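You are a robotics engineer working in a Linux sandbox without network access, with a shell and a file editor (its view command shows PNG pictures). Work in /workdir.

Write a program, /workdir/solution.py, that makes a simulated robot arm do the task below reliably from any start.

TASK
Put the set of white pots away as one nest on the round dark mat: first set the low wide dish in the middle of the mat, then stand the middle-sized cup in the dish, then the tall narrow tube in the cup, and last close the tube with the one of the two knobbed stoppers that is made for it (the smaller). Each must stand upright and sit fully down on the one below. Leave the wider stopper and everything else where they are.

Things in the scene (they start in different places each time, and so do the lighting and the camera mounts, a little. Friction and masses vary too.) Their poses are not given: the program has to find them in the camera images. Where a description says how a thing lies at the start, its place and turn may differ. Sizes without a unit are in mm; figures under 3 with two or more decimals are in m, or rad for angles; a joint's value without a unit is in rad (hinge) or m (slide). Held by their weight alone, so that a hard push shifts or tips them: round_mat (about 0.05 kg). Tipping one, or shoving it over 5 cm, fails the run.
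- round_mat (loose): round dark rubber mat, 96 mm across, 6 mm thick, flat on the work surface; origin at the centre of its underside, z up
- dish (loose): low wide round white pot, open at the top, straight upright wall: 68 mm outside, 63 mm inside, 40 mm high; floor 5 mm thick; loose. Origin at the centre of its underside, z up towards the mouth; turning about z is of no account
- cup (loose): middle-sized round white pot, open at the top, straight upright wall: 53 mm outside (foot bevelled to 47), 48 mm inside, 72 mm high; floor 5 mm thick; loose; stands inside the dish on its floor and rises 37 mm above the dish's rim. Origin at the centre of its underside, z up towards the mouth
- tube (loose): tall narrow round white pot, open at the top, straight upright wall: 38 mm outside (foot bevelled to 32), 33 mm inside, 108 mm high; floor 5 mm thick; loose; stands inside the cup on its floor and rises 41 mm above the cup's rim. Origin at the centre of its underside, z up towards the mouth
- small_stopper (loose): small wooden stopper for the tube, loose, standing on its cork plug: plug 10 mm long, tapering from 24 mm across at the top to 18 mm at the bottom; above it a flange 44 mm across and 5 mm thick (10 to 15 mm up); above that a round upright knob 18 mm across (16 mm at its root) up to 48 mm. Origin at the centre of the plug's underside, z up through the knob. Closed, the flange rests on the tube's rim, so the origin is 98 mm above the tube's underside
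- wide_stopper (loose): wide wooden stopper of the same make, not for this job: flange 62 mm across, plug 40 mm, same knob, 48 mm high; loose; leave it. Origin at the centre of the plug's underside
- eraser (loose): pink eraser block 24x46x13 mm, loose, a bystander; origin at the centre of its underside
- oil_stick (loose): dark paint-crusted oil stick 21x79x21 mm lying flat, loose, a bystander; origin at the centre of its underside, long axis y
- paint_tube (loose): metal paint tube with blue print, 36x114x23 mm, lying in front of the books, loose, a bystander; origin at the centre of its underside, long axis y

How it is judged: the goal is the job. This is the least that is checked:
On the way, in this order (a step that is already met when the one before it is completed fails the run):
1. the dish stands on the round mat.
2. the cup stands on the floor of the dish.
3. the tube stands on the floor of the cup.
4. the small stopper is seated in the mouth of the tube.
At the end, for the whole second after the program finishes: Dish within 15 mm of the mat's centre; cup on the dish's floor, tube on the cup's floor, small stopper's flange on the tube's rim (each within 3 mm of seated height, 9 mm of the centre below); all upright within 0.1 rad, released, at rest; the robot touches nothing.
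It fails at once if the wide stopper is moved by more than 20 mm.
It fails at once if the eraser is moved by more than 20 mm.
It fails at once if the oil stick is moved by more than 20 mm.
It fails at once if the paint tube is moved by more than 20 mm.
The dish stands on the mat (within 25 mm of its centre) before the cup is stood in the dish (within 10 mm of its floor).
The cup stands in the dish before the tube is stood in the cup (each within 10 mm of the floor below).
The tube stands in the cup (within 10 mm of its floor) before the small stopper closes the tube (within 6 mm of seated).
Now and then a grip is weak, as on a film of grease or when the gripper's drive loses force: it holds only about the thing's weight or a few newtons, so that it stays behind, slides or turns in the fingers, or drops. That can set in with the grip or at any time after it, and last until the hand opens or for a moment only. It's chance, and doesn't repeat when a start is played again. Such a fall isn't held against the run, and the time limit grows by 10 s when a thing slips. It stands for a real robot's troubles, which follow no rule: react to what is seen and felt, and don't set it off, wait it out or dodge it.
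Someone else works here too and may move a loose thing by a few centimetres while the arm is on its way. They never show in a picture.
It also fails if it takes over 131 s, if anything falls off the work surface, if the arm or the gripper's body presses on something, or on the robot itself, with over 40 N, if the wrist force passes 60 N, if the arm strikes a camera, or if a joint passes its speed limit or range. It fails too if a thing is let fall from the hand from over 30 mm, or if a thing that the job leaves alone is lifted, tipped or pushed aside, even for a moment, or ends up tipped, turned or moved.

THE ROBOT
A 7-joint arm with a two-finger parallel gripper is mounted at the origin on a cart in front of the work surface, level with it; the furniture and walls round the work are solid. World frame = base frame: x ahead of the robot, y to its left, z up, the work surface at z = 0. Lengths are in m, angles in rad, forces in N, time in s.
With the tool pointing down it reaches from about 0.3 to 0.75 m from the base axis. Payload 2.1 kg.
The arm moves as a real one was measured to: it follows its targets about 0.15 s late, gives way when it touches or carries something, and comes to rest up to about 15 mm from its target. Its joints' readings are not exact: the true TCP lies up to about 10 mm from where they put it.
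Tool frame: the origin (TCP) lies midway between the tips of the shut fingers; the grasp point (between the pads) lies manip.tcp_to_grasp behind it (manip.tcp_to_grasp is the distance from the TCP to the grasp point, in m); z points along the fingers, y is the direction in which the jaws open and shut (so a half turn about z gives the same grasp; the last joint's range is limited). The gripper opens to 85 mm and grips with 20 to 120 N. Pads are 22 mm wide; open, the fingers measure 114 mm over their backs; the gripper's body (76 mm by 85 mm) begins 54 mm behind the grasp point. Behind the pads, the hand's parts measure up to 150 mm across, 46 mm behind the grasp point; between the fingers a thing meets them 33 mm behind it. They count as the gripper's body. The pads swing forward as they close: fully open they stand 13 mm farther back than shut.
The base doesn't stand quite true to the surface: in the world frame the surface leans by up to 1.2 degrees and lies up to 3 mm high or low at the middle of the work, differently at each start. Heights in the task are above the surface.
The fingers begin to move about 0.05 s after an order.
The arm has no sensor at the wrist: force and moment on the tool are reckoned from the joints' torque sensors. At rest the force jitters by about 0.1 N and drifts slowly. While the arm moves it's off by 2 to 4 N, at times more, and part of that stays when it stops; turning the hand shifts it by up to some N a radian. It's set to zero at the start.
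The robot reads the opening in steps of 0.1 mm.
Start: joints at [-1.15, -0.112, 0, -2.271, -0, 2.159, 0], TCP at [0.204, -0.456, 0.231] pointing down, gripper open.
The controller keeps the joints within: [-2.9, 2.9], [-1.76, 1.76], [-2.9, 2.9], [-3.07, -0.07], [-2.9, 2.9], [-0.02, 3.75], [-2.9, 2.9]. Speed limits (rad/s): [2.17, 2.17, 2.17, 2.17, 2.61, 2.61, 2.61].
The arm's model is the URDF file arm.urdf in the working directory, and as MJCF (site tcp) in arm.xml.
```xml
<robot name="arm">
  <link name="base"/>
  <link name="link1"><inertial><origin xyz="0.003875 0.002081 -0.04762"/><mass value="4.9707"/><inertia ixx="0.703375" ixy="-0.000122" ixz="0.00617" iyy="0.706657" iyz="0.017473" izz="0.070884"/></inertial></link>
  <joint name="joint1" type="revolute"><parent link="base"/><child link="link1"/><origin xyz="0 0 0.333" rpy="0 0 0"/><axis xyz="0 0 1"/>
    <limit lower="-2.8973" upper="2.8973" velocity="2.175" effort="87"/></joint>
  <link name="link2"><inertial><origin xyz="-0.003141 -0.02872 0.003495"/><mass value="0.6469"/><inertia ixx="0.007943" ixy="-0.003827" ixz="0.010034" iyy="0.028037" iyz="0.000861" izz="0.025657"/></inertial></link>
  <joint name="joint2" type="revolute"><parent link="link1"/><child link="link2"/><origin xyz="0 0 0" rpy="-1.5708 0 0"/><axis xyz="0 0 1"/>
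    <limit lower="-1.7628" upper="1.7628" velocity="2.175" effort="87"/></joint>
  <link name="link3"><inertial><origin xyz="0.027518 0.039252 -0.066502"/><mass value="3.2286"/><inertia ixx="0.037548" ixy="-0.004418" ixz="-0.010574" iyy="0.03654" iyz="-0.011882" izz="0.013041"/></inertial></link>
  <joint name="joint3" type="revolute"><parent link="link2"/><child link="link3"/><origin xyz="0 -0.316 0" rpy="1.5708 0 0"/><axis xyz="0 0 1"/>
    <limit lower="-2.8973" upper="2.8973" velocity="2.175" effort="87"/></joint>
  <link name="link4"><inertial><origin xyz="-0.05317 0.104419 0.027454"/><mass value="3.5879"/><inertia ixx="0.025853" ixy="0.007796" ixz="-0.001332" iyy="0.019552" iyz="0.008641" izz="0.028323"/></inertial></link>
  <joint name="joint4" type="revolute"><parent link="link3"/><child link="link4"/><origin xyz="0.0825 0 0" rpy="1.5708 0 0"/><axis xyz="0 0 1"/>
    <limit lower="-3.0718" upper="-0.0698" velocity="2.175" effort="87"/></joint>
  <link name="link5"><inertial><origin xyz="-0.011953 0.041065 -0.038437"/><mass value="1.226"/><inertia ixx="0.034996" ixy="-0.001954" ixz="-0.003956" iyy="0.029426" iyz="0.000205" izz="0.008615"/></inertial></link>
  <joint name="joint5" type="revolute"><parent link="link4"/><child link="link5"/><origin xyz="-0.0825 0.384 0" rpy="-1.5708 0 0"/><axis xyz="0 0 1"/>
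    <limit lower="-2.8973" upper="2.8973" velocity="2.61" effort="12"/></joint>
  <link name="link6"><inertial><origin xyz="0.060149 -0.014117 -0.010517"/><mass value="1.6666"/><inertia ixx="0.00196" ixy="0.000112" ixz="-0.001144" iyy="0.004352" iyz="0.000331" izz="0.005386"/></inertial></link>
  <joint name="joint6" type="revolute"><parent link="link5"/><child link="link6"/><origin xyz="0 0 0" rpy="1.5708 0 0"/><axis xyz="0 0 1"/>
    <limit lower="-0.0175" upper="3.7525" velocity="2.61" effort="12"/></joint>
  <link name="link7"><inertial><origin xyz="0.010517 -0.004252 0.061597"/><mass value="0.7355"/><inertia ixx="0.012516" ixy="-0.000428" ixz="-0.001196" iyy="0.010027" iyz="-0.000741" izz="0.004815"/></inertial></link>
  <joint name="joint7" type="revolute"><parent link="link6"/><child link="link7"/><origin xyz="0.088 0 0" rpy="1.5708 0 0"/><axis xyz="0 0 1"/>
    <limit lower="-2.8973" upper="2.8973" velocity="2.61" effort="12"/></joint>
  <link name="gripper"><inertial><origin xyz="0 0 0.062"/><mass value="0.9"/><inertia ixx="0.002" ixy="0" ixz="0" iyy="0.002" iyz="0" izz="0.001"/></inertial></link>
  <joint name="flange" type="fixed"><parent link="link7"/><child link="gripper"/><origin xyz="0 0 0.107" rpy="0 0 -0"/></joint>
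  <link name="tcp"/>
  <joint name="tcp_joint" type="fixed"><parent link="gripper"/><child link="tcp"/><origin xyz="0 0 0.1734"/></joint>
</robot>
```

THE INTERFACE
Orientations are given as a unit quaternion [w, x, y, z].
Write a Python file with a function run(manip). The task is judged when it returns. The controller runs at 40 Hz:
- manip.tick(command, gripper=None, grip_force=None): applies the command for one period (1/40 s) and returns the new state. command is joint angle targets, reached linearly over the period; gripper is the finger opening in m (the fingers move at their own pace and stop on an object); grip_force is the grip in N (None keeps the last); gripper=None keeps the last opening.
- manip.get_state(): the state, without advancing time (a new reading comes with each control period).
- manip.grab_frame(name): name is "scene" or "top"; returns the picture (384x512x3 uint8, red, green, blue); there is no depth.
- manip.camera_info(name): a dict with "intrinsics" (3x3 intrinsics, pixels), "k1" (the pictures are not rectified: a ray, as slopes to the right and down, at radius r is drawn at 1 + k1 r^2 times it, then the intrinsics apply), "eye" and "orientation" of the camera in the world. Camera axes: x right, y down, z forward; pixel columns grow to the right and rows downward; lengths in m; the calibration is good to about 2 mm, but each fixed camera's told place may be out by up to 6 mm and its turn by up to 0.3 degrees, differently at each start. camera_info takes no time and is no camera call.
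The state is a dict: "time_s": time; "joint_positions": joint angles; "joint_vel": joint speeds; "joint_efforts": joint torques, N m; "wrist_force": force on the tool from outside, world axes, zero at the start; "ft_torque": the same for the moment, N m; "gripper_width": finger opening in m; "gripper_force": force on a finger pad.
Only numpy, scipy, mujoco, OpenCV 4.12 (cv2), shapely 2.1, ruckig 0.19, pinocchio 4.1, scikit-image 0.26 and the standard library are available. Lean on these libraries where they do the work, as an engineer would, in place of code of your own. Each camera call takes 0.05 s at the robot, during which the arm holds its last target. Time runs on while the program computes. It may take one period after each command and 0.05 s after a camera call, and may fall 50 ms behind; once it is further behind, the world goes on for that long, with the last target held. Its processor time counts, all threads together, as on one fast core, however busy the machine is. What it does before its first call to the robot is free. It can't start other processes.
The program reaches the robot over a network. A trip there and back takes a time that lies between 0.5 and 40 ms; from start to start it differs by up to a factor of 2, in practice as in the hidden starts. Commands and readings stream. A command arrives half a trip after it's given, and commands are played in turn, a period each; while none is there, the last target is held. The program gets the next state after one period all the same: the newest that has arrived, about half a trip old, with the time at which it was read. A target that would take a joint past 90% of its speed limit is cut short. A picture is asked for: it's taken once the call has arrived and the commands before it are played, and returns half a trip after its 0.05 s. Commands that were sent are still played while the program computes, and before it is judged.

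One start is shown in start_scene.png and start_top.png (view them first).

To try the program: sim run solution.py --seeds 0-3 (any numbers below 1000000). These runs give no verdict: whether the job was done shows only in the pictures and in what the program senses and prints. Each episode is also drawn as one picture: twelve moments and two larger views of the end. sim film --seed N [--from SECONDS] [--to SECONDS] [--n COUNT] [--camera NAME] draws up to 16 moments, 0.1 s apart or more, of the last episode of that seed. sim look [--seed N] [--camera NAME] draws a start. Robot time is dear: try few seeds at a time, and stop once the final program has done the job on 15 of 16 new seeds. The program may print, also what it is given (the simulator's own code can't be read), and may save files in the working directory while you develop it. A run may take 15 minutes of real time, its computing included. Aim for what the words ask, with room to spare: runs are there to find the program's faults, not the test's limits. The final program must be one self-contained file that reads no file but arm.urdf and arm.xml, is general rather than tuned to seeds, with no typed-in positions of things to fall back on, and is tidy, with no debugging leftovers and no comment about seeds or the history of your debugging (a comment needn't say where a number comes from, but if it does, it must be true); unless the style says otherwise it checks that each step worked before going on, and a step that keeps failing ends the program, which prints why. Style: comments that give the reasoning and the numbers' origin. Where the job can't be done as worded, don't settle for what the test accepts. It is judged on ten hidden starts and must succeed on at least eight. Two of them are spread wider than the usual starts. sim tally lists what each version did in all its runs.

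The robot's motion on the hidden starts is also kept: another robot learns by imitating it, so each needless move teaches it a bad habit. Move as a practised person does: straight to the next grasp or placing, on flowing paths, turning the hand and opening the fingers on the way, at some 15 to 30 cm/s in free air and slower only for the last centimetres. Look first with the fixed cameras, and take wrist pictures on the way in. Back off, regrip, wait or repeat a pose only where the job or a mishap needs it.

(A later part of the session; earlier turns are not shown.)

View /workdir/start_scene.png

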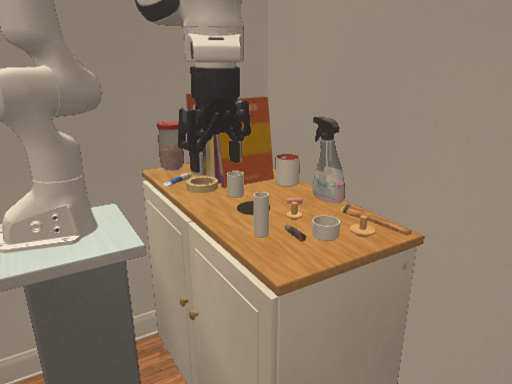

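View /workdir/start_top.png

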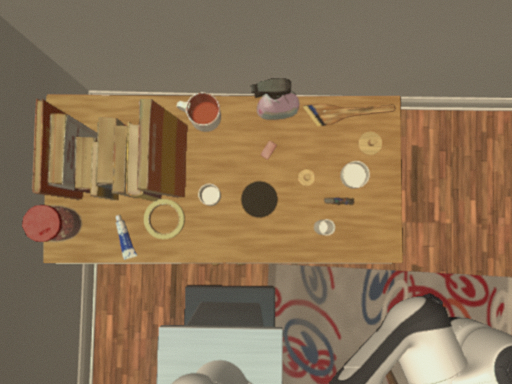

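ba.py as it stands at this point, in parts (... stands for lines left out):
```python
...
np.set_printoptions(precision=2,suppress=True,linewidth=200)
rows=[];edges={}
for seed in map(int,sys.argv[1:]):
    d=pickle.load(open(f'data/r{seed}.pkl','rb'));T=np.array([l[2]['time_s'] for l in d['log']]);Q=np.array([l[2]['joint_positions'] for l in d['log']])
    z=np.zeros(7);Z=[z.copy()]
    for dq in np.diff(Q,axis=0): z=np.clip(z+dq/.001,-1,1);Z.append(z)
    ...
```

```bash
cd /workdir; cat > an.py <<'E'
import pickle,sys,numpy as np,solution as S
np.set_printoptions(precision=1,suppress=True,linewidth=200)
for seed in sys.argv[1:]:
    d=pickle.load(open(f'data/r{seed}.pkl','rb'));T=np.array([l[2]['time_s'] for l in d['log']]);F=np.array([l[2]['wrist_force'][2] for l in d['log']]);o=[];e=[]
    E=np.array([S.forward(l[2]['joint_positions'])[0]-l[3][:3] for l in d['log']])*1e3
    for l in d['txt']:
        if 'descend' in l:a=np.searchsorted(T,float(l[:6]))
        if 'touched' in l:
            b=np.searchsorted(T,float(l[:6]))-(4 if 'True' in l else 0)
            o.append(max([F[i]-np.median(F[i-20:i]) for i in range(a,b)]+[0]));e.append(np.hypot(*E[(a+b)//2:b+1,:2].T).max(initial=0))
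    print(seed,'free force',np.array(o),'lateral',np.array(e),[l.split()[-2][:6] for l in d['txt'] if 'take' in l])
E
python an.py 0 1 2 3 4 5 6; cat >> offline.py <<'E'
E
python - <<'E'
import re
s=open('/workdir/offline.py').read();s=s[:s.index('last=[]')]+'''
P={}
for seed in range(80):
    j=S.Job(Fake(seed));j.eyes.review=lambda *a:0;j.eyes.survey()
    for n in j.world.found:P.setdefault(n,[]).append(j.world[n])
for n in S.NEST:
    p=np.array(P[n]);print(n,p.min(0),p.max(0),np.hypot(*p.T).max(),'maxy x>.52',p[p[:,0]>.52,1].max().round(3),[np.hypot(*(p-np.array(P[m])).T).min().round(3) for m in S.NEST])
''';exec(s)
E
```

```text
0 free force [2.3 1.1 2.  1.1 1.7 1.6 1.5 2.1] lateral [0.6 0.7 0.8 0.6 1.9 0.9 0.7 0.9] ['0.0655', '0.0521', '0.0370', '0.0163']
1 free force [2.  1.6 2.  2.2 1.8 2.1 2.  1.4 1.5] lateral [0.7 2.6 1.3 1.  0.7 0.9 0.8 1.3 0.5] ['0.0678', '0.0510', '0.0512', '0.0374', '0.0162']
2 free force [1.9 1.8 1.6 2.4 1.2 2.4 1.8 1.7] lateral [1.  1.1 0.8 0.7 0.6 1.4 0.6 0.8] ['0.0676', '0.0516', '0.0374', '0.0163']
3 free force [2.3 2.2 1.8 2.7 2.1 1.7 2.7 1.9] lateral [1.1 2.  1.6 1.4 0.9 1.6 1.  0.9] ['0.0656', '0.0507', '0.0376', '0.0162']
4 free force [2.5 1.6 1.6 2.3 2.5 2.7 1.7 1. ] lateral [1.9 1.2 1.  1.2 1.3 1.1 1.6 1.8] ['0.0658', '0.0524', '0.0372', '0.0164']
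5 free force [2.8 1.4 1.  0.3 3.3 2.4 2. ] lateral [0.6 1.  0.2 1.7 3.7 3.1 2.6] ['0.0660', '0.0524']
6 free force [1.5 1.2 2.4 1.4 1.6 3.4 2.6 2.3] lateral [0.4 1.8 0.6 0.6 0.8 0.8 0.9 0.7] ['0.0655', '0.0519', '0.0357', '0.0162']
mat [ 0.4  -0.37] [0.63 0.03] 0.7054516152633838 maxy x>.52 0.028 [np.float64(0.0), np.float64(0.106), np.float64(0.099), np.float64(0.095), np.float64(0.086)]
dish [ 0.38 -0.39] [0.66 0.04] 0.7248574616228797 maxy x>.52 0.015 [np.float64(0.106), np.float64(0.0), np.float64(0.09), np.float64(0.082), np.float64(0.087)]
cup [ 0.37 -0.4 ] [0.63 0.07] 0.7216997849918997 maxy x>.52 0.067 [np.float64(0.099), np.float64(0.09), np.float64(0.0), np.float64(0.078), np.float64(0.078)]
tube [ 0.34 -0.41] [0.65 0.07] 0.7193458808058062 maxy x>.52 0.054 [np.float64(0.095), np.float64(0.082), np.float64(0.078), np.float64(0.0), np.float64(0.069)]
stopper [ 0.36 -0.43] [0.67 0.07] 0.6988693111868326 maxy x>.52 0.07 [np.float64(0.086), np.float64(0.087), np.float64(0.078), np.float64(0.069), np.float64(0.0)]
```

```bash
cd /workdir; python - <<'E'
from ed import Ed
e=Ed()
e.rep("from collections import deque","from collections import Counter, deque")
e.rep("from scipy.spatial.distance","from scipy.optimize import minimize\nfrom scipy.spatial.distance")
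e.rep('''leaves 7 to 10 mm to what is under them
''','''leaves 7 to 10 mm to what is under them
    rests: tuple = ()  # tilts at which it can lie after a fall
''')
e.rep('''    @property
    def ring(self):''','''    @property
    def circles(self):
        return [circle for part in self.parts for circle in part]

    @property
    def ring(self):''')
e.rep("        return max(circle for part in self.parts for circle in part)","        return max(self.circles)")
e.rep('''        return max(z for part in self.parts for _, z in part)
''','''        return self.circles[-1][1]

    @property
    def discs(self):
        """Cross-sections (x, y, z, radius); a middle one per part fills the gap when it lies."""
        middles = [np.mean(part[-2:], 0) for part in self.parts]
        return np.array([(0, 0, z, radius) for radius, z in self.circles + middles])
''')
e.span('    "cup": Shape','    "wide stopper": Shape','''    "cup": Shape((((0.0235, 0), (0.0265, 0.004), (0.0265, 0.072)),), "pale", 0.011, 0.053, 0.029,
                 (np.pi / 2,)),
    "tube": Shape((((0.016, 0), (0.019, 0.004), (0.019, 0.108)),), "pale", 0.016, 0.038, 0.033,
                  (np.pi / 2,)),
    # Fallen, it lies on the flange's edge and on either the plug or the knob.
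    "stopper": Shape((((0.009, 0), (0.012, 0.010)), ((0.022, 0.010), (0.022, 0.015)), KNOB),
                     "odd", 0.114, 0.018, 0.026, (np.arctan2(10, 13), np.arctan2(33, -13))),
''')
e.span("def rotation_of(pose):","def tip_setback",'''def rotation_of(angles):
    """Rotation for one or many (roll, pitch, yaw); with no roll and pitch the tool points down."""
    return Rotation.from_euler("xyz", angles).as_matrix() @ DOWN


def pose_of(position, rotation):
    """A pose is (x, y, z, roll, pitch, yaw). Pitch slants the hand about the jaws' axis."""
    return np.r_[position, pin.rpy.matrixToRpy(rotation @ DOWN)]


def inverse(pose, q):
    """Joint angles for a pose, by Newton steps from q. Joint 3 at zero keeps the elbow up."""
    wanted = rotation_of(pose[3:])
    for _ in range(30):
        position, rotation = forward(q)
        error = np.r_[pose[:3] - position, pin.log3(wanted @ rotation.T), -q[2]]
        if np.abs(error).max() < 1e-7:
            return q
        step = np.linalg.solve(np.vstack([jacobian(q, TCP), np.eye(7)[2]]), error)
        q = q + step / max(1.0, 2 * np.abs(step).max())
    raise Stuck("a pose is out of the arm's reach")


def joint_path(start, goal, q):
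    """Joint angles at even steps along the straight way between two poses."""
    return np.array([q := inverse(pose, q) for pose in np.linspace(start, goal, 9)])


def sweep(path):
    """The turn of the busiest joint, were it as busy all the way as at its worst."""
    return np.abs(np.diff(path, axis=0)).max() * (len(path) - 1)


''')
e.span("def hand_discs","def circle(",'''def hand_discs(opening):
    """The hand as cross-sections (x, y, z, radius) in the tool frame."""
    half, tip = opening / 2, tip_setback(opening)
    discs = [(0, 0, -0.052, 0.02),  # palm
             (0.04, 0.04, -0.178, 0.04)]  # the tab that sticks out of the last link
    discs += [(0, 0, -back, 0.043) for back in np.linspace(0.073, 0.35, 6)]  # body and wrist
    for side in (-1, 1):
        discs += [(x, side * (half + 0.007), -tip, 0.009) for x in (-0.005, 0.005)]  # finger
        discs += [(0, side * (half + 0.012), -tip - 0.038, 0.019),  # knuckle
                  (0, side * 0.057, -0.060, 0.018)]  # linkage, 150 mm across
    return np.array(discs)


def forearm_centres(q):
    """Centres of balls of about 45 mm radius that fill the forearm's end, which bulges sideways."""
    pin.forwardKinematics(MODEL, DATA, q)
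    link = DATA.oMi[5]
    return link.translation + [(0, -0.01, 0), (0, 0.08, 0), (0, 0.06, -0.1)] @ link.rotation.T


def levelled(discs, origin, rotation, side):
    """Cross-sections, at one pose or many, as level discs (x, y, z, radius) in the world: at the
    height of their highest points for side 1, and of their lowest for side -1."""
    centres = origin[..., None, :] + discs[:, :3] @ np.swapaxes(rotation, -1, -2)
    centres[..., 2] += side * discs[:, 3] * np.linalg.norm(rotation[..., None, :2, 2], axis=-1)
    return np.concatenate([centres, np.broadcast_to(discs[:, 3:], centres[..., :1].shape)], -1)


''')
e.rep('"joints": [0.004] * 7','"joints": [0.0045] * 7')
e.rep('''        self.held = None
        self.best_view =''','''        self.fallen = {}  # name: (tilt, heading) of its axis
        self.held = None
        self.slant = 0.0  # the hand's pitch at which the held thing is upright
        self.best_view =''')
e.span("    def frame(self","    def linearise",'''    def level(self, name):
        """Height of a resting thing's origin above the surface."""
        if name in self.nest:
            return SHAPES[name].seat
        tilt, _ = self.fallen.get(name, (0, 0))
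        mat_radius, mat_top = SHAPES["mat"].ring
        return (mat_top * (self.apart(name, "mat") < mat_radius)
                + max(r * np.sin(tilt) - z * np.cos(tilt) for r, z in SHAPES[name].circles))

    def apart(self, name, other):
        return np.linalg.norm(self[name] - self[other])

    def frame(self, name, q=None):
        """Origin and rotation of a thing; the held one needs the joint readings q."""
        if name == self.held:
            position, rotation = self.tool(q)
            return (position + rotation @ self["grip"],
                    rotation @ DOWN @ pin.rpy.rpyToMatrix(0, -self.slant, 0))
        return (self.above(self[name], self.level(name)),
                self.lean() @ pin.rpy.rpyToMatrix(0, *self.fallen.get(name, (0, 0))))

''')
e.rep('''        self.held, self.best_view[name] = name, {}
''','''        axis = self.frame(name)[1][:, 2] @ self.tool(q)[1]
        self.slant = -np.arctan2(axis[0], -axis[2])
        self.held, self.best_view[name] = name, {}
        self.fallen.pop(name, None)
''')
e.rep('self.assign("grip", offset, 0.0005)','self.assign("grip", offset, 0.002 if name in self.fallen else 0.0007)')
e.rep("def let_go(self, q):","def let_go(self, q, sigma):");e.rep("[0][:2], 0.0005)","[0][:2], sigma)")
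# vision
e.rep('''    BLEED = {"dark": -0.4, "pale": 0, "rim": 0.2, "odd": -0.1}
''','''''')
e.rep('''at an edge

''','''at an edge
    # Blur lets bright parts bleed. By how many pixels that swells an outline, and in the scene
    # camera shifts it (a pot's top is its bright rim), was measured in pictures.
    SWELL = {"dark": -0.4, "pale": 0.0, "rim": 0.2, "odd": -0.1}
    SKEW = {"dark": (0.0, 0.0), "pale": (-0.15, -0.5), "odd": (0.1, 0.3)}
''')
e.rep("self.BLEED[tone]","self.SWELL[tone]")
e.rep('''picture, q, bare_pixels):
        self.camera, self.q = camera, q''','''picture, q, unrest, bare_pixels):
        self.camera, self.q, self.unrest = camera, q, unrest''')
e.rep('''        return Match(shift, noise,''','''        if self.camera == "scene":
            shift, noise = shift - self.SKEW[tone], noise + np.diag([0, 0.25**2])
        return Match(shift, noise,''')
e.rep('''    def match(self, tone''','''    def coloured_like(self, name):
        """Mask of the pixels that have a pot's colour, or a stopper's."""
        if SHAPES[name].tone == "pale":
            return np.uint8(self.channels["pale"] > 0.1 * self.wood[0])
        return np.uint8(self.woody() & (self.channels["odd"] > self.BARE))

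    def match(self, tone''')
e.span("        q = (before + self.manip","    def hulls",'''        after = self.manip.get_state()["joint_positions"]
        # The picture's moment is known to about a quarter of this span; a pixel is some 2 mm.
        unrest = np.linalg.norm(forward(after)[0] - forward(before)[0]) / 4 / 0.002
        return View(camera, picture, (before + after) / 2, unrest,
                    self.world.project(camera, self.bare))

''')
e.span("        shape, from_above =","    def find(self",'''        world, shape = self.world, SHAPES[name]
        ring_only = view.camera == "top" and name not in world.fallen
        hulls = self.hulls(view, name, [[shape.ring]] if ring_only else None)
        points, normals = outline_of(shapely.union_all([shapely.Polygon(hull) for hull in hulls]))
        beneath = world.nest[:world.nest.index(name)] if ring_only and name in world.nest else []
        hidden = self.cover(view, set(world.found) - {name, "mat", *beneath}, 1)
        if view.camera == "top":
            hidden |= self.off_surface
        if shape.tone == "odd":
            hidden |= cv2.dilate(np.uint8(~view.woody()), disc_kernel(2))
        return "rim" if ring_only and shape.tone == "pale" else shape.tone, points, normals, hidden

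''')
e.rep('''"""Measure a thing. Returns "seen", "hidden", or "gone" if its place is plainly empty."""''','''"""Measure a thing, and follow it if it has moved and the reach is more than NEAR.
        Returns "seen", "glimpsed", "hidden", or "gone" if its place is plainly empty."""''')
e.rep('''            if world.observe(pixel, pixel() + match.shift, match.noise, learn=news):''','''            noise = match.noise + (name == world.held) * view.unrest**2 * np.eye(2)
            if world.observe(pixel, pixel() + match.shift, noise, learn=news):''')
e.rep('''                return "seen"
''','''                return "seen" if match.merit > self.CONVINCING else "glimpsed"
''')
e.rep('''(0.45 if view.camera == "top" else 0.4)''','self.CONVINCING')
e.rep("of about 2.6 mm each\n","of about 2.6 mm each\n    CONVINCING = 0.45  # a match's merit; chance matches on clutter reach about 0.4\n")
e.span("                level = SHAPES[name].seat","            return self.find",'''                lever = world.frame(name)[1][:, 2] * ring_height
                spot = world.unproject(view.camera, pixel() + match.shift, world.level(name) + lever[2])
                world.relocate(name, spot[0, :2] - lever[:2])
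''')
e.rep("[0.002, 0.0, -0.347]","[0.0002, 0.0024, -0.353]")
e.rep("match.noise + 0.25**2 * np.eye(2))","match.noise + view.unrest**2 * np.eye(2))")
e.rep("if match.support > 0.55:","if match.support > 0.65:")
e.rep('''        covered &= 1 - self.cover(view, self.world.found, 4)
''','''        covered &= 1 - self.cover(view, self.world.found, 4)
        self.free = surface & (1 - cv2.dilate(covered, disc_kernel(1)))
''')
e.rep('"""Edge with discs (x, y, radius, top) whatever else covers the wood."""','"""Dot with points (x, y, top, radius 0) whatever else covers the wood."""')
e.span("        def discs(mask, height):","    def review",'''        def dots(mask, height):
            mask = mask & surface
            borders, _ = cv2.findContours(mask, cv2.RETR_LIST, cv2.CHAIN_APPROX_NONE)
            pixels = np.vstack([8 * np.argwhere(mask[::8, ::8].T), *(b[::3, 0] for b in borders)])
            spots = self.world.unproject("top", pixels, 0) if len(pixels) else np.empty((0, 3))
            return np.c_[spots + [0, 0, height], np.zeros(len(spots))]

        self.low_clutter, self.tall_clutter = dots(low, 0.025), dots(tall, 0.255)

''')
e.rep('''                    self.find(view, name, self.NUDGED)
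''','''                    self.find(view, name, self.NUDGED)

    def nest_top_shows(self, view):
        """Whether nothing in the picture speaks against the last thing being in its place."""
        world, name = self.world, self.world.nest[-1]
        if name == "stopper":  # up there it has no wood behind it to show an outline against
            inside = cv2.erode(self.cover(view, [name], 0), disc_kernel(1))
            return view.coloured_like(name)[inside > 0].mean() > 0.5
        verdict = self.find(view, name, self.NUDGED if name == "dish" else self.NEAR)
        return verdict != "gone" and world.apart(name, world.nest[-2]) < 0.010

    def find_fallen(self, name, top, scene):
        """Fit a thing that lies on its side to the patch of its colour that nothing explains."""
        world, shape = self.world, SHAPES[name]
        votes = {}  # per pixel: 1 for the thing's colour, -1 for another, 0 where others may hide it
        for view in (top, scene):
            own = cv2.morphologyEx(view.coloured_like(name), cv2.MORPH_OPEN, np.ones((3, 3)))
            others = self.cover(view, set(world.found) - {name, "mat"}, 2)
            votes[view] = (2 * np.float32(own) - 1) * (1 - others)
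        patches = cv2.morphologyEx(np.uint8(votes[top] > 0) & self.free, cv2.MORPH_OPEN, disc_kernel(2))
        count, _, sizes, middles = cv2.connectedComponentsWithStats(patches)
        if count < 2 or not shape.rests:
            return False
        middle = world.unproject("top", middles[1 + sizes[1:, cv2.CC_STAT_AREA].argmax()], shape.ring[0])

        def misfit(guess, tilt):
            x, y, heading = guess
            world.fallen[name] = (tilt, heading)
            world.x[world.index[name]] = (x, y) - world.frame(name)[1][:2, 2] * shape.height / 2
            total = 0.0
            for view, vote in votes.items():
                drawn = np.zeros(vote.shape, np.uint8)
                for hull in self.hulls(view, name):
                    cv2.fillConvexPoly(drawn, np.int32(16 * hull), 255, cv2.LINE_AA, shift=4)
                total -= np.vdot(np.float32(drawn), vote) / 255
            return total

        def polish(guess, tilt):
            simplex = guess + np.vstack([np.zeros(3), np.diag([0.005, 0.005, 0.3])])
            fit = minimize(misfit, guess, (tilt,), "Nelder-Mead",
                           options={"initial_simplex": simplex, "maxfev": 60})
            return fit.fun, tuple(fit.x), tilt

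        _, guess, tilt = min(polish((*middle[0, :2], heading), tilt) for tilt in shape.rests
                             for heading in np.linspace(-np.pi, np.pi, 6, endpoint=False))
        _, guess, tilt = polish(guess, tilt)
        misfit(guess, tilt)
        if shape.tone == "pale" and self.mouth_evidence(top, name) + self.mouth_evidence(scene, name) < 0:
            misfit(guess + np.array([0, 0, np.pi]), tilt)
        world.relocate(name, world[name])
        return self.find(top, name, self.NEAR) in ("seen", "glimpsed")

    def mouth_evidence(self, view, name):
        """Positive if a lying pot's mouth is at the end supposed. An open end shows the lit
        inside of the wall, while the foot faces sideways and so is dim."""
        world, shape = self.world, SHAPES[name]
        origin, rotation = world.frame(name)
        side = np.sign(rotation[:, 2] @ (world.eye(view.camera) - origin) - shape.height / 2)
        face = np.vstack([circle(share * shape.ring[0], shape.height * (side > 0)) for share in (0.3, 0.6)])
        pixels = world.project(view.camera, origin + face @ rotation.T).astype(np.float32)
        brightness = view.colour[..., 2].copy()
        lit = np.percentile(brightness[self.cover(view, [name], 0) > 0], 90)
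        area = cv2.contourArea(cv2.convexHull(pixels))
        return side * area * (np.percentile(sample(brightness, pixels, cv2.INTER_LINEAR), 85) / lit - 0.8)
''')
e.span("def gaps(","# ------------------------------------------------------------------------------------",'')
e.span("GRIP_FORCE = 50.0",None,'''GRIP_FORCE = 50.0
HOVER = 0.022  # room left under the fingers or their load, in passing and for the last look
TOUCH = 5.0  # N upward that mean contact: just above the force reading's error in motion
TRIES = 4


def gaps(discs, obstacles):
    """Gaps [pose, disc, obstacle] between level discs: sideways, and from underside to top."""
    distance = cdist(discs[..., :2].reshape(-1, 2), obstacles[:, :2]).reshape(*discs.shape[:2], -1)
    return distance - discs[..., 3:] - obstacles[:, 3], discs[..., 2:3] - obstacles[:, 2]


def wrap(angle, period):
    return (angle + period / 2) % period - period / 2


def opening_for(name):
    """15 mm to spare on each side, as far as the gripper allows."""
    return min(SHAPES[name].girth + 0.03, FULL_OPENING)


class Job:
    def __init__(self, manip):
        self.world = World(manip)
        self.eyes = Eyes(manip, self.world)
        self.arm = Arm(manip)
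        self.home = self.arm.goal  # known to be free, and out of the top camera's way

    # Choosing poses. Their angles count from the surface's, until reading_for converts them.

    def obstacles(self, skip=None):
        """Level discs on top of all that the hand may pass over."""
        names = set(self.world.found) - {self.world.held, skip}
        return np.vstack([self.eyes.low_clutter,
                          *(levelled(SHAPES[name].discs, *self.world.frame(name), 1) for name in names)])

    def grasp_pose(self, name, angles):
        """The pose at which the pads close on a thing's axis, near its top."""
        world, shape = self.world, SHAPES[name]
        (origin, rotation), tool = world.frame(name), world.lean() @ pin.rpy.rpyToMatrix(*angles) @ DOWN
        axis = rotation[:, 2]
        # The fingertips pass the axis by 10 mm. On a slant a pad's corner, 11 mm out, leads; it
        # must neither bite deeper than planned nor come within 3 mm of the surface.
        corner = np.array([0.011, 0.0, 0.010])
        point = origin + axis * (shape.height - shape.bite + np.abs(axis @ tool) @ corner)
        point[2] = max(point[2], world.above(point[:2], 0.003)[2] + np.abs(tool[2]) @ corner)
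        return np.r_[point + tool[:, 2] * (corner[2] - tip_setback(shape.girth)), angles]

    def choose_grasp(self, name):
        """Best upright or leaning a little, away from something tall. A fallen thing is taken
        with the hand slanted about half way, which leaves the other half for setting it down."""
        if name in self.world.fallen:
            tilt, heading = self.world.fallen[name]
            options = [((0, side * pitch, wrap(heading + (side < 0) * np.pi, 2 * np.pi)), 4 * (tilt - pitch))
                       for side in (1, -1) for pitch in np.arange(0, 0.95, 0.15) if 0 < tilt - pitch < 1.45]
        else:
            options = [((0, pitch, yaw), cost + 25 * abs(pitch))
                       for pitch in (0, -0.17, 0.17) for yaw, cost in self.yaws(self.world[name])]
        return self.choose(name, opening_for(name),
                           [(self.grasp_pose(name, angles), cost) for angles, cost in options])

    def setting_pose(self, spot, angles):
        """The pose that stands the held thing on a spot."""
        return np.r_[spot - self.world.lean() @ pin.rpy.rpyToMatrix(*angles) @ DOWN @ self.world["grip"], angles]

    def yaws(self, xy):
        """Turns of the hand, with their costs. Jaws along the scene camera's line of sight are
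        best: they fix the thing in the one direction which that camera judges badly."""
        sight = xy - self.world.eye("scene")[:2]
        best = np.arctan2(sight[1], sight[0]) - np.pi / 2
        return [(wrap(best + off, 2 * np.pi), wrap(off, np.pi) ** 2)
                for off in np.linspace(-np.pi, np.pi, 48, endpoint=False)]

    def choose(self, name, opening, options):
        """The best of some (pose, cost), counting also the turn to it and the room round it."""
        obstacles = np.vstack([self.obstacles(skip=name), self.eyes.tall_clutter])
        options = [(pose, cost + 0.5 * abs(pose[5] - self.arm.goal[5])) for pose, cost in options]
        best, least = None, np.inf
        for pose, cost in sorted(options, key=lambda option: option[1]):
            if cost < least:
                cost += self.crowding(pose, opening, obstacles)
            if cost < least:
                cost += self.strain(pose, obstacles)
            if cost < least:
                best, least = pose, cost
        if best is None:
            raise Stuck(f"no pose for the {name} is within reach")
        return best

    @staticmethod
    def crowding(pose, opening, obstacles):
        """Cost of the hand coming within 25 mm of things."""
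        hand = levelled(hand_discs(opening), pose[:3], rotation_of(pose[3:]), -1)
        beside, over = gaps(hand[None], obstacles)
        room = np.maximum(beside, 3 * over).min(2)  # heights are known better than places
        return 10 * (np.clip(1 - room / 0.025, 0, None) ** 2).sum()

    def strain(self, pose, obstacles):
        """Cost to the arm: joints at their limits or whirling on the way, the forearm touching."""
        try:
            path = joint_path(self.arm.goal, pose, self.arm.reference)
        except Stuck:
            return np.inf
        spare = np.minimum(path - MODEL.lowerPositionLimit, MODEL.upperPositionLimit - path)
        if spare.min() < 0.12 or sweep(path) > 6:
            return np.inf
        beside, over = gaps(np.c_[forearm_centres(path[-1]), np.zeros(3)][None], obstacles)
        room = np.hypot(beside.clip(0), over.clip(0)).min()
        return max(sweep(path) - 2, 0) + 500 * max(0.05 - room, 0)

    def reading_for(self, pose, lift=0.0):
        """What the readings must show for the tool to truly stand at a pose, or lift above it."""
        lean = self.world.lean()
        true = pose_of(pose[:3] + lift * lean[:, 2], lean @ rotation_of(pose[3:]))
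        true[5] = pose[5] + wrap(true[5] - pose[5], 2 * np.pi)
        q = joint_path(self.arm.goal, true, self.arm.reference)[-1]
        return true + wrap(pose_of(*forward(q - self.world["joints"])) - true, 2 * np.pi)

    # Moving.

    def tick(self):
        """One period, feeling that the load is still between the fingers."""
        self.arm.tick()
        held = self.world.held
        if held and self.arm.state["gripper_width"] < SHAPES[held].girth - 0.007:
            self.world.let_go(self.arm.q, 0.005)
            self.arm.brake()
            raise Mishap("it slipped from the fingers")

    def come_to_rest(self):
        while self.arm.time_left:
            self.tick()

    def floor(self, poses, from_ends):
        """The least height of the TCP at each pose on a way, for the hand and its load to pass."""
        world, origins, rotations = self.world, poses[:, :3] * [1, 1, 0], rotation_of(poses[:, 3:])
        discs = levelled(hand_discs(self.arm.state["gripper_width"]), origins, rotations, -1)
        if world.held:
            load = levelled(SHAPES[world.held].discs, origins + rotations @ world["grip"],
                            rotations @ DOWN @ pin.rpy.rpyToMatrix(0, -world.slant, 0), -1)
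            discs = np.concatenate([discs, load], 1)
        beside, over = gaps(discs, self.obstacles())
        # The berth widens away from the ends, up to the few centimetres a thing may be moved by.
        in_the_way = beside < np.minimum(0.004 + from_ends, 0.04)[:, None, None]
        ground = [world.above(xy, 0)[2] for xy in poses[:, :2]] - discs[..., 2].min(1)
        touching = np.maximum(ground, np.where(in_the_way, -over, -np.inf).max((1, 2)))
        return touching + np.minimum(0.01 + from_ends, HOVER)

    def travel(self, goal, opening=None):
        """Arch over to a pose: up, across and down, overlapping as far as the obstacles allow.
        Returns just before the end, so that the next move can flow on from it."""
        arm = self.arm
        start, across = arm.goal, (goal - arm.goal) * [1, 1, 0, 1, 1, 1]
        length = np.hypot(*across[:2]) + 0.07 * np.linalg.norm(across[3:])  # at the hand's edge
        shares = np.linspace(0, 1, 31)
        from_ends = np.minimum(shares, 1 - shares) * length
        floor = self.floor(start + shares[:, None] * across, from_ends)
        top = max(floor.max() + min(0.05 * length, 0.008), start[2], goal[2])
        up, down = rise(top - start[2]), rise(goal[2] - top)
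        up_time, across_time, down_time = map(stroke_time, (up, across, down))
        # No joint beyond 1.5 rad/s, some 70 % of the lowest speed limit.
        across_time = max(across_time, 1.875 * sweep(joint_path(start, goal, arm.reference)) / 1.5)
        times = np.arange(0, across_time, DT)
        progress = ease(times / across_time)

        def head_start(height, duration, floor):
            """How long the climb from one end must run before the hand may leave that end."""
            needed = np.where(np.interp(progress, shares, from_ends) > 0.002,
                              np.interp(progress, shares, floor) - 1e-6, -np.inf)
            return next(lead for lead in np.arange(0, duration + 2 * DT, DT)
                        if np.all(height + (top - height) * ease((times + lead) / duration) >= needed))

        leave = head_start(start[2], up_time, floor)
        arrive = leave + across_time + head_start(goal[2], down_time, floor[::-1])
        arm.add(up, up_time)
        arm.add(across, across_time, leave)
        arm.add(down, down_time, max(arrive - down_time, 0.8 * up_time))
        clear = arm.clock + leave + 0.3 * across_time
        while arm.time_left > 0.2:
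            if opening and arm.clock > clear:
                arm.opening = opening
            self.tick()

    def descend(self, goal, feel=0.0):
        """Line up and go down to a pose, creeping the last stretch from feel above it to feel
        below it. Tells whether something was touched, in which case the arm has stopped."""
        arm = self.arm
        change = goal - arm.goal
        aside, down = change * [1, 1, 0, 1, 1, 1], rise(change[2] + feel)
        duration = 0.5 + abs(down[2]) / 0.14
        arm.add(aside, stroke_time(aside))
        arm.add(down, duration)
        if feel:
            arm.add(rise(-2 * feel), 0.9, duration - 0.4)
        for _ in range(round((arm.time_left + Arm.DELAY) / DT)):
            self.tick()
            if arm.push > TOUCH:
                arm.halt()
                return True
        return False

    def work_fingers(self, name, opening):
        """Open or shut the fingers, and use the time they take for a look with both cameras."""
        arm = self.arm
        arm.opening = opening
        arm.tick(in_contact=True)
        for camera in ("top", "scene"):
            self.eyes.review(self.eyes.grab(camera), skip=name)
        widths = deque(maxlen=3)
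        for _ in range(round(1.5 / DT)):
            arm.tick(in_contact=True)
            widths.append(arm.state["gripper_width"])
            if abs(widths[-1] - opening) < 0.002 or len(widths) == 3 and np.ptp(widths) < 0.0003:
                break

    def glance(self):
        """A scene picture on arrival, when the arm hides the place from the top camera."""
        view = self.eyes.grab("scene")
        self.eyes.find_hand(view)
        return view

    def stayed(self, view, name):
        """Follow a thing that someone may have moved, and tell whether it is where it was."""
        before = self.world[name]
        if self.eyes.find(view, name, Eyes.NUDGED) == "gone":
            raise Mishap(f"the {name} is no longer where it was")
        return np.linalg.norm(self.world[name] - before) < 0.008

    # The steps.

    def pick(self, name):
        arm, world, eyes, shape = self.arm, self.world, self.eyes, SHAPES[name]
        for _ in range(TRIES):
            pose = self.choose_grasp(name)
            top = levelled(shape.discs, *world.frame(name), 1)[:, 2].max()
            lift = top + HOVER - pose[2] + 0.011 * abs(np.sin(pose[4]))
            self.travel(self.reading_for(pose, lift), opening_for(name))
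            if name == "dish":  # the tightest grasp comes before the hand was seen from above
                eyes.find_hand(eyes.grab("top"))
            view = self.glance()
            self.check_nest(view)
            if self.stayed(view, name):
                break
        else:
            raise Mishap("it does not stay put")
        if self.descend(self.reading_for(self.grasp_pose(name, pose[3:]))):
            raise Mishap("the fingers came down on something")
        self.work_fingers(name, 0.0)
        # Under the grip the opening reads up to 2.5 mm less than the thing measures.
        if not -0.005 < arm.state["gripper_width"] - shape.girth < 0.003:
            raise Mishap("the fingers did not close on it squarely")
        world.take(name, arm.q)

    def carry_over(self, spot, lift):
        """Bring the held thing, upright, to lift above a spot; returns the hand's angles."""
        name = self.world.held
        pose = self.choose(name, SHAPES[name].girth + 0.016,
                           [(self.setting_pose(spot, (0, self.world.slant, yaw)), cost)
                            for yaw, cost in self.yaws(spot[:2])])
        self.travel(self.reading_for(pose, lift))
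        return pose[3:]

    def release(self):
        name = self.world.held
        self.world.let_go(self.arm.q, 0.0007)
        self.work_fingers(name, SHAPES[name].girth + 0.016)

    def place(self, name):
        world, shape, below = self.world, SHAPES[name], self.world.nest[-1]
        depth = SHAPES[below].seat + SHAPES[below].height - shape.seat  # from mouth to seat

        def seat():
            return world.frame(below)[0] + (shape.seat - SHAPES[below].seat) * world.lean()[:, 2]

        def shortfall():
            return (world.frame(name, self.arm.q)[0] - seat())[2]

        for _ in range(TRIES):
            angles = self.carry_over(seat(), depth + HOVER)
            view = self.glance()
            if all([self.stayed(view, base) for base in world.nest[:2]]):
                break
        else:
            raise Mishap("the nest does not stay put")
        for inner in world.nest[2:]:
            self.eyes.find(view, inner, Eyes.NEAR)
        self.eyes.find(view, name, Eyes.SLID)
        touched = self.descend(self.reading_for(self.setting_pose(seat(), angles)), 0.006)
        # A pot that slid in the fingers lands early, yet deeper than it would on the rim, which
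        # is 35 mm up or more. The stopper's plug would stand only 10 mm high on the tube's rim.
        if shortfall() > (0.005 if name == "stopper" else 0.024):
            raise Mishap("it did not go fully down")
        if touched:
            world.observe(shortfall, 0.0, np.array([[0.001**2]]))
        world.nest.append(name)
        self.release()

    def check_nest(self, view):
        if len(self.world.nest) > 1 and not self.eyes.nest_top_shows(view):
            self.world.nest.pop()
            raise Mishap("it is not where it was set down")

    def withdraw(self):
        """Lift the fingers clear, far enough for the scene camera to see the stopper."""
        self.arm.add(rise(0.06), stroke_time(rise(0.06)))
        self.come_to_rest()
        self.check_nest(self.eyes.grab("scene"))

    # Mishaps.

    def put_back(self):
        """Stand the held thing where it came from, to be gripped afresh."""
        spot = self.world.above(self.world[self.world.held], 0)
        angles = self.carry_over(spot, 2 * HOVER)
        self.descend(self.reading_for(self.setting_pose(spot, angles)), 0.006)
        self.release()

    def recover(self, name, failures):
        """Find out where the thing and the nest are now."""
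        arm, world, eyes = self.arm, self.world, self.eyes
        if world.held and failures > 1:
            self.put_back()
        elif not world.held:
            arm.opening = opening_for(name)
            self.come_to_rest()
            # Mostly the thing has just stayed behind, and a glance is enough to take it again.
            if failures == 1 and name not in world.fallen and arm.state["gripper_force"] < 1:
                seen = eyes.find(self.glance(), name, Eyes.NUDGED) == "seen"
                if seen and world.apart(name, "mat") > SHAPES["mat"].ring[0] + SHAPES[name].ring[0]:
                    return
        lookout = self.home.copy()  # or nearer, at 0.33 m from the base, as close as the arm folds
        lookout[1] = np.clip(arm.goal[1], self.home[1], -np.sqrt(0.33**2 - self.home[0] ** 2))
        self.travel(lookout)
        self.come_to_rest()
        top, scene = eyes.grab("top"), eyes.grab("scene")
        world.found.remove(name)  # its place is in doubt, so it must not mask the others
        for view in (top, scene):
            eyes.review(view)
        world.found.append(name)
        if not world.held and not eyes.find_lost(name, top, scene):
            raise Stuck(f"the {name} is not to be found in a pose from which it can be taken")

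    def do(self):
        world, failures, in_trouble = self.world, Counter(), False
        self.eyes.survey()
        while True:
            try:
                if len(world.nest) == len(NEST):
                    return self.withdraw()
                name = NEST[len(world.nest)]
                if in_trouble:
                    self.recover(name, failures[name])
                    in_trouble = False
                elif world.held:
                    self.place(name)
                else:
                    self.pick(name)
            except Mishap as mishap:
                name, in_trouble = NEST[len(world.nest)], True
                failures[name] += 1
                if failures[name] == TRIES:
                    raise Stuck(f"{TRIES} tries with the {name} failed; in the last, {mishap}") from None


def run(manip):
    try:
        Job(manip).do()
    except Stuck as reason:
        print(f"Giving up: {reason}.")
    else:
        print("The nest stands on the mat, closed with the small stopper.")
''')
e.rep("NEAR, NUDGED, ANYWHERE = 7, 28, 170","NEAR, SLID, NUDGED, ANYWHERE = 7, 13, 28, 170")
e.rep('''    def find_fallen(self''','''    def find_lost(self, name, top, scene):
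        """Look for a thing that may stand anywhere, have dropped into place, or have toppled."""
        world, below = self.world, self.world.nest[-1]
        world.fallen.pop(name, None)
        if self.find(top, name, self.ANYWHERE) == "seen":
            # Only a whole ring is proof of standing: a lying thing has round ends too.
            if top.match(*self.pattern(top, name), self.NEAR).denial < 0.2:
                if self.find(scene, name, self.NEAR) != "gone":
                    if name == "dish" and world.apart(name, below) < 0.006:
                        world.nest.append(name)
                    return True
        if self.find_fallen(name, top, scene):
            return True
        world.fallen.pop(name, None)
        world.assign(name, lambda: world[below], 0.003)
        world.nest.append(name)
        world.best_view[name] = {}
        if name == "stopper":
            return self.nest_top_shows(scene)
        return any([self.find(view, name, self.NEAR) in ("seen", "glimpsed") for view in (top, scene)])

    def find_fallen(self''')
e.rep('''        self.history = deque([(self.state["time_s"], self.reference)], maxlen=8)

    @property''','''        self.history = deque([(self.state["time_s"], self.reference)], maxlen=8)
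        self.forces = deque([0.0], maxlen=24)

    @property
    def push(self):
        """Upward force on the tool, against that of the last moments, since its zero wanders."""
        return self.forces[-1] - np.median(self.forces)

    @property''')
e.rep('''        self.history.append((self.state["time_s"], q))
''','''        self.history.append((self.state["time_s"], q))
        self.forces.append(self.state["wrist_force"][2])
''')
e.rep("UP = np.array([0.0, 0.0, 1.0])\n","")
e.save()
e=Ed('devtail.py');e.rep("before=lambda s,q:P.say('*let go'","before=lambda s,q,sg:P.say('*let go'");e.rep("P.say('!fallen',r))","P.say('!fallen',r,s.world.fallen))\n    wrap(Eyes,'find_lost',lambda s,r,*a:P.say('!lost',r,s.world.nest))\n    wrap(Eyes,'mouth_evidence',lambda s,r,*a:P.say('!mouth',r))");e.save()
E
cat > dry.py <<'E'
# dry run with a kinematic stand-in for the robot: catches exceptions, shows the plans
import sys,time,pickle,cv2,numpy as np,solution as S
np.set_printoptions(precision=2,suppress=True,linewidth=200)
exec(open('offline.py').read().split('last=[]')[0])
class Dry(Fake):
    def tick(s,q,g,f):
        j=s.job;st=dict(s.d['state']);st['time_s']+=.025;st['joint_positions']=j.arm.reference
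        st['gripper_width']=g or S.SHAPES[S.NEST[len(j.world.nest)]].girth;s.d['state']=st;s.Q.append(j.arm.reference);s.P.append(j.arm.pose)
        t=time.process_time();s.dt.append(t-s.t);s.t=t;return st
for seed in range(int(sys.argv[1])):
    F=Dry(seed);F.Q=[];F.P=[];F.dt=[];j=F.job=S.Job(F);j.eyes.review=lambda *a,**k:0;j.eyes.survey();j.eyes.survey=lambda:0;F.t=time.process_time()
    j.eyes.find=lambda *a:'seen';j.eyes.find_hand=lambda *a:0;j.eyes.nest_top_shows=lambda v:True;j.eyes.grab=lambda c:0
    oc=j.choose;out=[]
    def ch(n,o,op):
        p=oc(n,o,op);ob=np.vstack([j.obstacles(skip=n),j.eyes.tall_clutter]);b,ov=S.gaps(S.levelled(S.hand_discs(o),p[:3],S.rotation_of(p[3:]),-1)[None],ob)
        out.append(f"{p[5]:5.2f}{'*' if abs(p[4])>.1 else ' '}{min(99,np.maximum(b,3*ov).min()*1e3):3.0f}");return p
    j.choose=ch;j.do()
    print(f"{seed:2d} {F.d['state']['time_s']:.1f}s qd {abs(np.diff(F.Q,axis=0)).max()*40:.2f} v {np.linalg.norm(np.diff(F.P,axis=0)[:,:3],axis=1).max()*40:.2f} cpu {max(F.dt)*1e3:.0f}",*out,sep=' | ')
E
OMP_NUM_THREADS=1 python dry.py 80
```

```text
 0 21.1s qd 0.82 v 0.33 cpu 11 | -0.78  45 | -0.73  65 | -0.63  43 | -0.60  56 | -0.60  99 | -0.60  39 | -0.58  47 | -0.60  38
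 1 22.7s qd 0.84 v 0.35 cpu 11 | -0.95  24 | -0.81  39 | -0.80  33 | -0.81  39 | -0.74  54 | -0.68  39 | -0.63  78 | -0.55  38
 2 21.3s qd 1.04 v 0.36 cpu 10 | -0.92  28 | -0.74  40 | -0.67  48 | -0.61  56 | -0.66  25 | -0.61  39 | -0.58  35 | -0.61  38
 3 21.0s qd 0.76 v 0.35 cpu 22 | -0.76  49 | -0.72  32 | -0.67  38 | -0.59  48 | -0.52* 19 | -0.59* 37 | -0.57  79 | -0.59  38
 4 20.3s qd 0.95 v 0.37 cpu 14 | -0.80  28 | -0.78  32 | -0.75  68 | -0.78  56 | -0.70  61 | -0.65  39 |  0.01  24 | -0.38  38
 5 23.7s qd 0.72 v 0.33 cpu 10 | -0.88  22 | -0.80  39 | -0.70  45 | -0.67  56 | -0.67  99 | -0.67  39 | -0.60  35 | -0.53  38
 6 22.6s qd 1.11 v 0.35 cpu 12 | -0.70  34 | -0.64  32 | -0.57  39 | -0.64  45 | -0.69  99 | -0.64  39 | -0.32  23 | -0.38  38
 7 23.9s qd 1.15 v 0.33 cpu 14 | -0.87  47 | -0.76  28 | -0.69  38 | -0.76  56 | -0.67  99 | -0.63  39 | -1.07  24 | -1.02  38
 8 21.0s qd 0.84 v 0.38 cpu 14 | -0.87  29 | -0.70  23 | -0.05  23 | -0.31  38 | -0.35  44 | -0.44  39 | -1.13  25 | -0.83  38
 9 23.6s qd 1.02 v 0.33 cpu 10 | -0.85  26 | -0.88  33 | -0.76  36 | -0.74  56 | -0.75  76 | -0.74  39 | -0.76  26 | -0.74  38
10 21.7s qd 0.81 v 0.37 cpu 11 | -0.96  45 | -0.18  25 | -0.23  62 | -0.18  25 | -0.38  74 | -0.18  25 | -0.51  25 | -0.18  25
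11 21.8s qd 1.11 v 0.35 cpu 10 | -0.78  40 | -0.79  72 | -0.81  84 | -0.79  56 | -0.76  88 | -0.79  39 | -0.73  89 | -0.66  38
12 23.1s qd 0.81 v 0.33 cpu 12 | -0.49  23 | -0.58  38 | -0.62  99 | -0.58  38 | -0.65  93 | -0.58  38 | -0.64  31 | -0.58  38
13 23.2s qd 0.98 v 0.33 cpu 15 | -0.88  40 | -0.78  55 | -0.77  99 | -0.78  55 | -0.74  40 | -0.65  39 | -1.26  23 | -0.78  38
14 22.2s qd 0.83 v 0.35 cpu 11 | -0.76  39 | -0.65  62 | -0.85  25 | -0.78  56 | -0.69  26 | -0.65  39 | -0.68  35 | -0.65  38
15 26.3s qd 0.81 v 0.33 cpu 11 | -0.97  24 | -0.98  56 | -0.83  25 | -0.85  56 | -0.77  31 | -0.72  39 | -0.72  22 | -0.72  38
16 21.9s qd 0.86 v 0.33 cpu 11 | -0.81  65 | -0.79  45 | -0.74  64 | -0.66  54 | -0.72  99 | -0.66  39 | -0.63  41 | -0.66  38
17 24.9s qd 0.65 v 0.33 cpu 13 | -1.14  25 | -0.42  23 | -0.41  38 | -0.42  29 | -0.50  99 | -0.55  25 | -0.59  36 | -0.55  25
18 22.9s qd 1.14 v 0.34 cpu 15 | -0.80  28 | -0.80  28 | -1.37  27 | -0.93  50 | -0.79  99 | -0.80  39 | -0.70  43 | -0.67  38
19 22.5s qd 0.78 v 0.33 cpu 10 | -0.81  38 | -0.62  30 | -0.64  27 | -0.62  30 | -0.54  36 | -0.62  39 | -0.55  26 | -0.62  38
20 22.9s qd 0.94 v 0.35 cpu 13 | -0.83  26 | -0.77  42 | -0.81  78 | -0.77  56 | -0.38  22 | -0.38  39 | -0.34  49 | -0.38  38
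21 22.0s qd 0.68 v 0.33 cpu 10 | -0.83  35 | -0.83  62 | -0.74  99 | -0.70  56 | -0.72  99 | -0.70  39 | -0.62  24 | -0.57  38
22 23.8s qd 1.14 v 0.35 cpu 17 | -0.84  45 | -0.70  37 | -0.63  53 | -0.57  34 | -0.58  99 | -0.57  34 | -1.61  26 | -0.70  37
23 21.5s qd 0.83 v 0.37 cpu 11 | -0.86  37 | -0.18  24 | -0.20  42 | -0.31  28 | -0.43  30 | -0.44  39 | -0.47  81 | -0.44  38
24 22.1s qd 0.91 v 0.34 cpu 20 | -0.88  33 | -0.78  53 | -0.72  47 | -0.64  56 | -0.62  68 | -0.64  39 | -0.76* 19 | -0.78* 36
25 23.0s qd 0.93 v 0.33 cpu 17 | -0.33  16 | -0.34  55 | -0.94  28 | -0.74  56 | -0.76  99 | -0.74  39 | -0.69  32 | -0.61  38
26 21.0s qd 1.23 v 0.38 cpu 12 | -0.87  44 | -0.89  28 | -1.12  28 | -0.76  41 | -0.68  42 | -0.63  39 | -0.69  34 | -0.63  38
27 21.6s qd 0.94 v 0.34 cpu 10 | -0.69  36 | -0.47  27 | -0.56  43 | -0.60  24 | -0.54  27 | -0.60  39 | -0.58  36 | -0.60  38
28 22.1s qd 0.83 v 0.35 cpu 14 | -0.87  29 | -0.84  59 | -0.81  43 | -0.84  56 | -0.84  60 | -0.84  39 | -0.13  22 | -0.45  38
29 20.2s qd 1.01 v 0.37 cpu 10 | -0.88  33 | -0.63  28 | -0.69  38 | -0.63  28 | -0.67  65 | -0.63  28 | -0.64  50 | -0.63  28
30 20.5s qd 0.91 v 0.33 cpu 11 | -0.88  38 | -0.51  26 | -0.54  38 | -0.51  56 | -0.48  99 | -0.51  39 | -0.48  36 | -0.51  38
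31 22.6s qd 0.80 v 0.32 cpu 11 | -0.79  27 | -0.78  24 | -0.76  33 | -0.65  56 | -0.59  99 | -0.52  39 | -0.62  99 | -0.65  38
32 24.3s qd 1.29 v 0.33 cpu 28 | -1.31  22 | -0.83  54 | -0.99  17 | -0.83  56 | -2.37* 18 | -3.05* 37 | -3.12  30 | -3.05  38
33 20.1s qd 0.75 v 0.38 cpu 10 | -0.75  49 | -1.01  25 | -0.83  38 | -0.88  25 | -0.77  25 | -0.75  39 | -0.72  32 | -0.75  38
34 20.8s qd 0.83 v 0.32 cpu 12 | -0.67  27 | -0.69  43 | -0.66  52 | -0.69  52 | -0.62  54 | -0.56  39 | -0.63  26 | -0.56  38
35 20.8s qd 0.85 v 0.37 cpu 10 | -0.89  44 | -0.84  28 | -0.77  99 | -0.71  31 | -0.62  24 | -0.58  39 | -0.52  30 | -0.58  38
36 26.0s qd 1.14 v 0.34 cpu 12 | -0.88  45 | -0.87  54 | -0.53  18 | -0.61  56 | -0.57  43 | -0.61  39 | -0.63  28 | -0.61  38
37 21.0s qd 0.72 v 0.36 cpu 11 | -0.92  29 | -0.77  29 | -0.74  99 | -0.64  28 | -0.61  29 | -0.64  39 | -0.60  55 | -0.64  38
38 21.4s qd 0.77 v 0.32 cpu 12 | -0.96  23 | -0.85  41 | -0.74  63 | -0.72  56 | -0.85  25 | -0.85  39 | -0.84  59 | -0.85  38
39 21.7s qd 0.99 v 0.35 cpu 13 | -0.78  33 | -0.74  41 | -0.70  41 | -0.61  55 | -0.66  68 | -0.61  39 | -0.44  23 | -0.48  38
40 23.9s qd 0.75 v 0.32 cpu 37 | -0.75  25 | -0.77  32 | -0.65  75 | -0.64  56 | -0.51  24 | -0.50  39 |  0.35* 20 | -0.37* 36
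41 22.9s qd 0.81 v 0.35 cpu 11 | -0.73  72 | -0.70  38 | -0.65  28 | -0.57  56 | -0.58  30 | -0.57  39 | -0.55  35 | -0.57  38
42 22.3s qd 0.98 v 0.33 cpu 11 | -0.76  27 | -0.71  43 | -0.68  84 | -0.71  43 | -0.69  64 | -0.71  39 | -0.71  28 | -0.71  38
43 21.9s qd 0.74 v 0.33 cpu 12 | -0.78  46 | -0.73  35 | -0.63  86 | -0.60  56 | -0.65  99 | -0.60  39 | -0.60  37 | -0.60  38
44 24.3s qd 1.47 v 0.34 cpu 17 | -0.96  48 | -0.79  62 | -2.24  23 | -0.79  56 | -0.77  99 | -0.66  39 | -0.65  99 | -0.66  38
45 23.2s qd 1.11 v 0.33 cpu 17 | -1.30  23 | -0.84  64 | -1.15  17 | -0.84  56 | -0.71  84 | -0.71  39 | -0.73  70 | -0.71  38
46 21.5s qd 1.23 v 0.33 cpu 11 | -1.04  68 | -0.84  32 | -0.39  25 | -0.45  55 | -0.48  99 | -0.45  39 | -0.48  70 | -0.45  38
47 21.3s qd 1.28 v 0.36 cpu 13 | -0.87  30 | -0.73  47 | -0.29  26 | -0.34  50 | -0.41  89 | -0.47  39 | -0.84  25 | -0.73  38
48 21.7s qd 0.94 v 0.37 cpu 11 | -0.80  72 | -0.80  35 | -0.73  62 | -0.67  56 | -0.68  99 | -0.67  39 | -0.97  25 | -0.93  38
49 22.6s qd 0.74 v 0.37 cpu 10 | -0.80  25 | -0.81  32 | -0.72  35 | -0.68  37 | -0.70  99 | -0.68  37 | -0.71  30 | -0.68  37
50 23.9s qd 1.08 v 0.33 cpu 13 | -0.42  25 | -0.49  47 | -0.54  41 | -0.62  56 | -0.56  99 | -0.62  39 | -0.59  28 | -0.62  38
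51 24.0s qd 0.66 v 0.34 cpu 11 | -0.98  24 | -0.91  86 | -0.83  65 | -0.78  56 | -0.75  41 | -0.78  39 | -0.86  29 | -0.78  38
52 24.1s qd 0.71 v 0.33 cpu 11 | -0.76  26 | -0.73  37 | -0.63  35 | -0.60  32 | -0.59  99 | -0.60  32 | -0.67  49 | -0.60  32
53 22.4s qd 0.94 v 0.34 cpu 25 | -1.27  15 | -0.89  59 | -0.76  50 | -0.76  56 | -0.67  57 | -0.63  39 | -0.56  38 | -0.63  38
54 21.1s qd 1.08 v 0.35 cpu 22 | -0.85  65 | -0.71  43 | -0.67  47 | -0.58  56 |  0.23  24 | -0.19  39 | -0.37* 22 | -0.32* 36
55 21.4s qd 0.89 v 0.33 cpu 12 | -0.76  45 | -0.72  62 | -0.35  29 | -0.33  56 | -0.42  74 | -0.46  39 | -0.43  35 | -0.46  38
56 23.9s qd 0.89 v 0.34 cpu 14 | -0.86  31 | -0.65  28 | -0.59  38 | -0.52  32 | -0.54  99 | -0.52  32 | -0.15  23 | -0.26  26
57 23.0s qd 0.82 v 0.35 cpu 10 | -0.71  41 | -0.69  32 | -0.66  34 | -0.69  56 | -0.59  99 | -0.56  39 | -0.52  24 | -0.56  38
58 22.9s qd 0.88 v 0.34 cpu 11 | -0.67  20 | -0.68  32 | -0.67  34 | -0.68  56 | -0.75  26 | -0.68  39 | -0.72  28 | -0.68  38
59 23.5s qd 0.76 v 0.33 cpu 11 | -0.89  28 | -0.79  43 | -0.76  48 | -0.66  56 | -0.74  26 | -0.66  39 | -0.69  31 | -0.66  38
60 20.8s qd 0.90 v 0.37 cpu 10 | -0.80  38 | -0.79  26 | -0.79  38 | -0.79  50 | -0.72  78 | -0.66  39 | -0.61  55 | -0.66  38
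61 21.1s qd 1.05 v 0.36 cpu 24 | -0.53  29 | -0.59  55 | -0.60  87 | -0.59  55 | -0.57  71 | -0.59  39 | -1.26* 21 | -0.85* 36
62 23.7s qd 1.01 v 0.35 cpu 13 | -0.40  22 | -0.44  46 | -0.52  58 | -0.58  56 | -0.58  80 | -0.58  39 | -0.57  99 | -0.58  38
63 21.1s qd 0.80 v 0.37 cpu 11 | -0.79  58 | -0.78  61 | -0.86  26 | -0.78  56 | -0.77  91 | -0.78  39 | -0.73  28 | -0.78  38
64 23.9s qd 0.87 v 0.35 cpu 13 | -1.17  25 | -0.95  46 | -0.74  28 | -0.68  32 | -0.62  38 | -0.68  39 | -0.65  46 | -0.68  38
65 22.0s qd 1.03 v 0.37 cpu 14 | -0.84  99 | -0.80  32 | -1.15  23 | -0.93  56 | -0.80  99 | -0.80  39 | -0.71  28 | -0.67  38
66 21.8s qd 1.27 v 0.33 cpu 36 | -0.76  58 | -0.56  25 | -0.58  49 | -0.56  28 | -1.76* 17 | -0.82* 37 | -0.71  28 | -0.69  38
67 21.3s qd 0.73 v 0.37 cpu 16 | -0.81  38 | -0.79  35 | -0.72  50 | -0.66  56 | -0.66  36 | -0.66  39 | -0.93  22 | -0.79  38
68 22.5s qd 1.50 v 0.33 cpu 21 | -1.74  22 | -0.88  55 | -1.32  25 | -0.88  56 | -0.78  99 | -0.75  39 | -0.68  26 | -0.62  38
69 23.7s qd 0.70 v 0.35 cpu 16 | -0.94  47 |  0.10  19 | -0.51  29 | -0.03  19 | -0.31  65 | -0.03  20 | -0.27  43 | -0.03  20
70 23.7s qd 0.66 v 0.34 cpu 11 | -0.82  25 | -0.77  32 | -0.81  53 | -0.77  56 | -0.75  99 | -0.64  39 | -0.66  99 | -0.64  38
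71 21.1s qd 1.47 v 0.37 cpu 16 | -1.06  23 | -0.68  25 | -0.67  94 | -0.68  50 | -1.26  20 | -0.81  39 | -0.11  26 | -0.29  38
72 21.5s qd 0.90 v 0.33 cpu 14 | -0.77  37 | -0.73  36 | -0.74  64 | -0.73  50 | -0.71  99 | -0.73  39 | -0.91  26 | -0.86  38
73 21.2s qd 1.48 v 0.33 cpu 20 | -0.86  41 | -0.79  32 | -0.73  99 | -0.66  32 | -0.61  31 | -0.53  39 | -1.15  20 | -0.79  38
74 22.3s qd 1.50 v 0.34 cpu 13 | -1.71  25 | -0.86  52 | -0.73  45 | -0.73  56 | -0.71  93 | -0.73  39 | -0.64  35 | -0.60  38
75 21.5s qd 0.83 v 0.34 cpu 22 | -0.73  40 | -0.46  23 | -0.36* 23 | -0.46* 54 | -0.52  31 | -0.59  39 | -0.59  75 | -0.59  38
76 24.2s qd 1.12 v 0.33 cpu 12 | -0.56  23 | -0.60  36 | -0.63  72 | -0.60  56 | -0.58  99 | -0.60  39 | -0.60  99 | -0.60  38
77 22.6s qd 1.16 v 0.34 cpu 16 | -0.88  58 | -0.73  32 | -0.70  34 | -0.60  56 | -0.59  99 | -0.60  39 | -1.38  25 | -0.73  38
78 21.3s qd 0.92 v 0.33 cpu 11 | -0.91  45 | -0.43  24 | -0.42  48 | -0.43  24 | -0.45  37 | -0.43  24 | -0.48  55 | -0.43  24
79 22.1s qd 1.24 v 0.34 cpu 14 | -1.36  22 | -0.82  32 | -0.82  60 | -0.82  36 | -0.77  53 | -0.68  39 | -0.62  48 | -0.55  38
```

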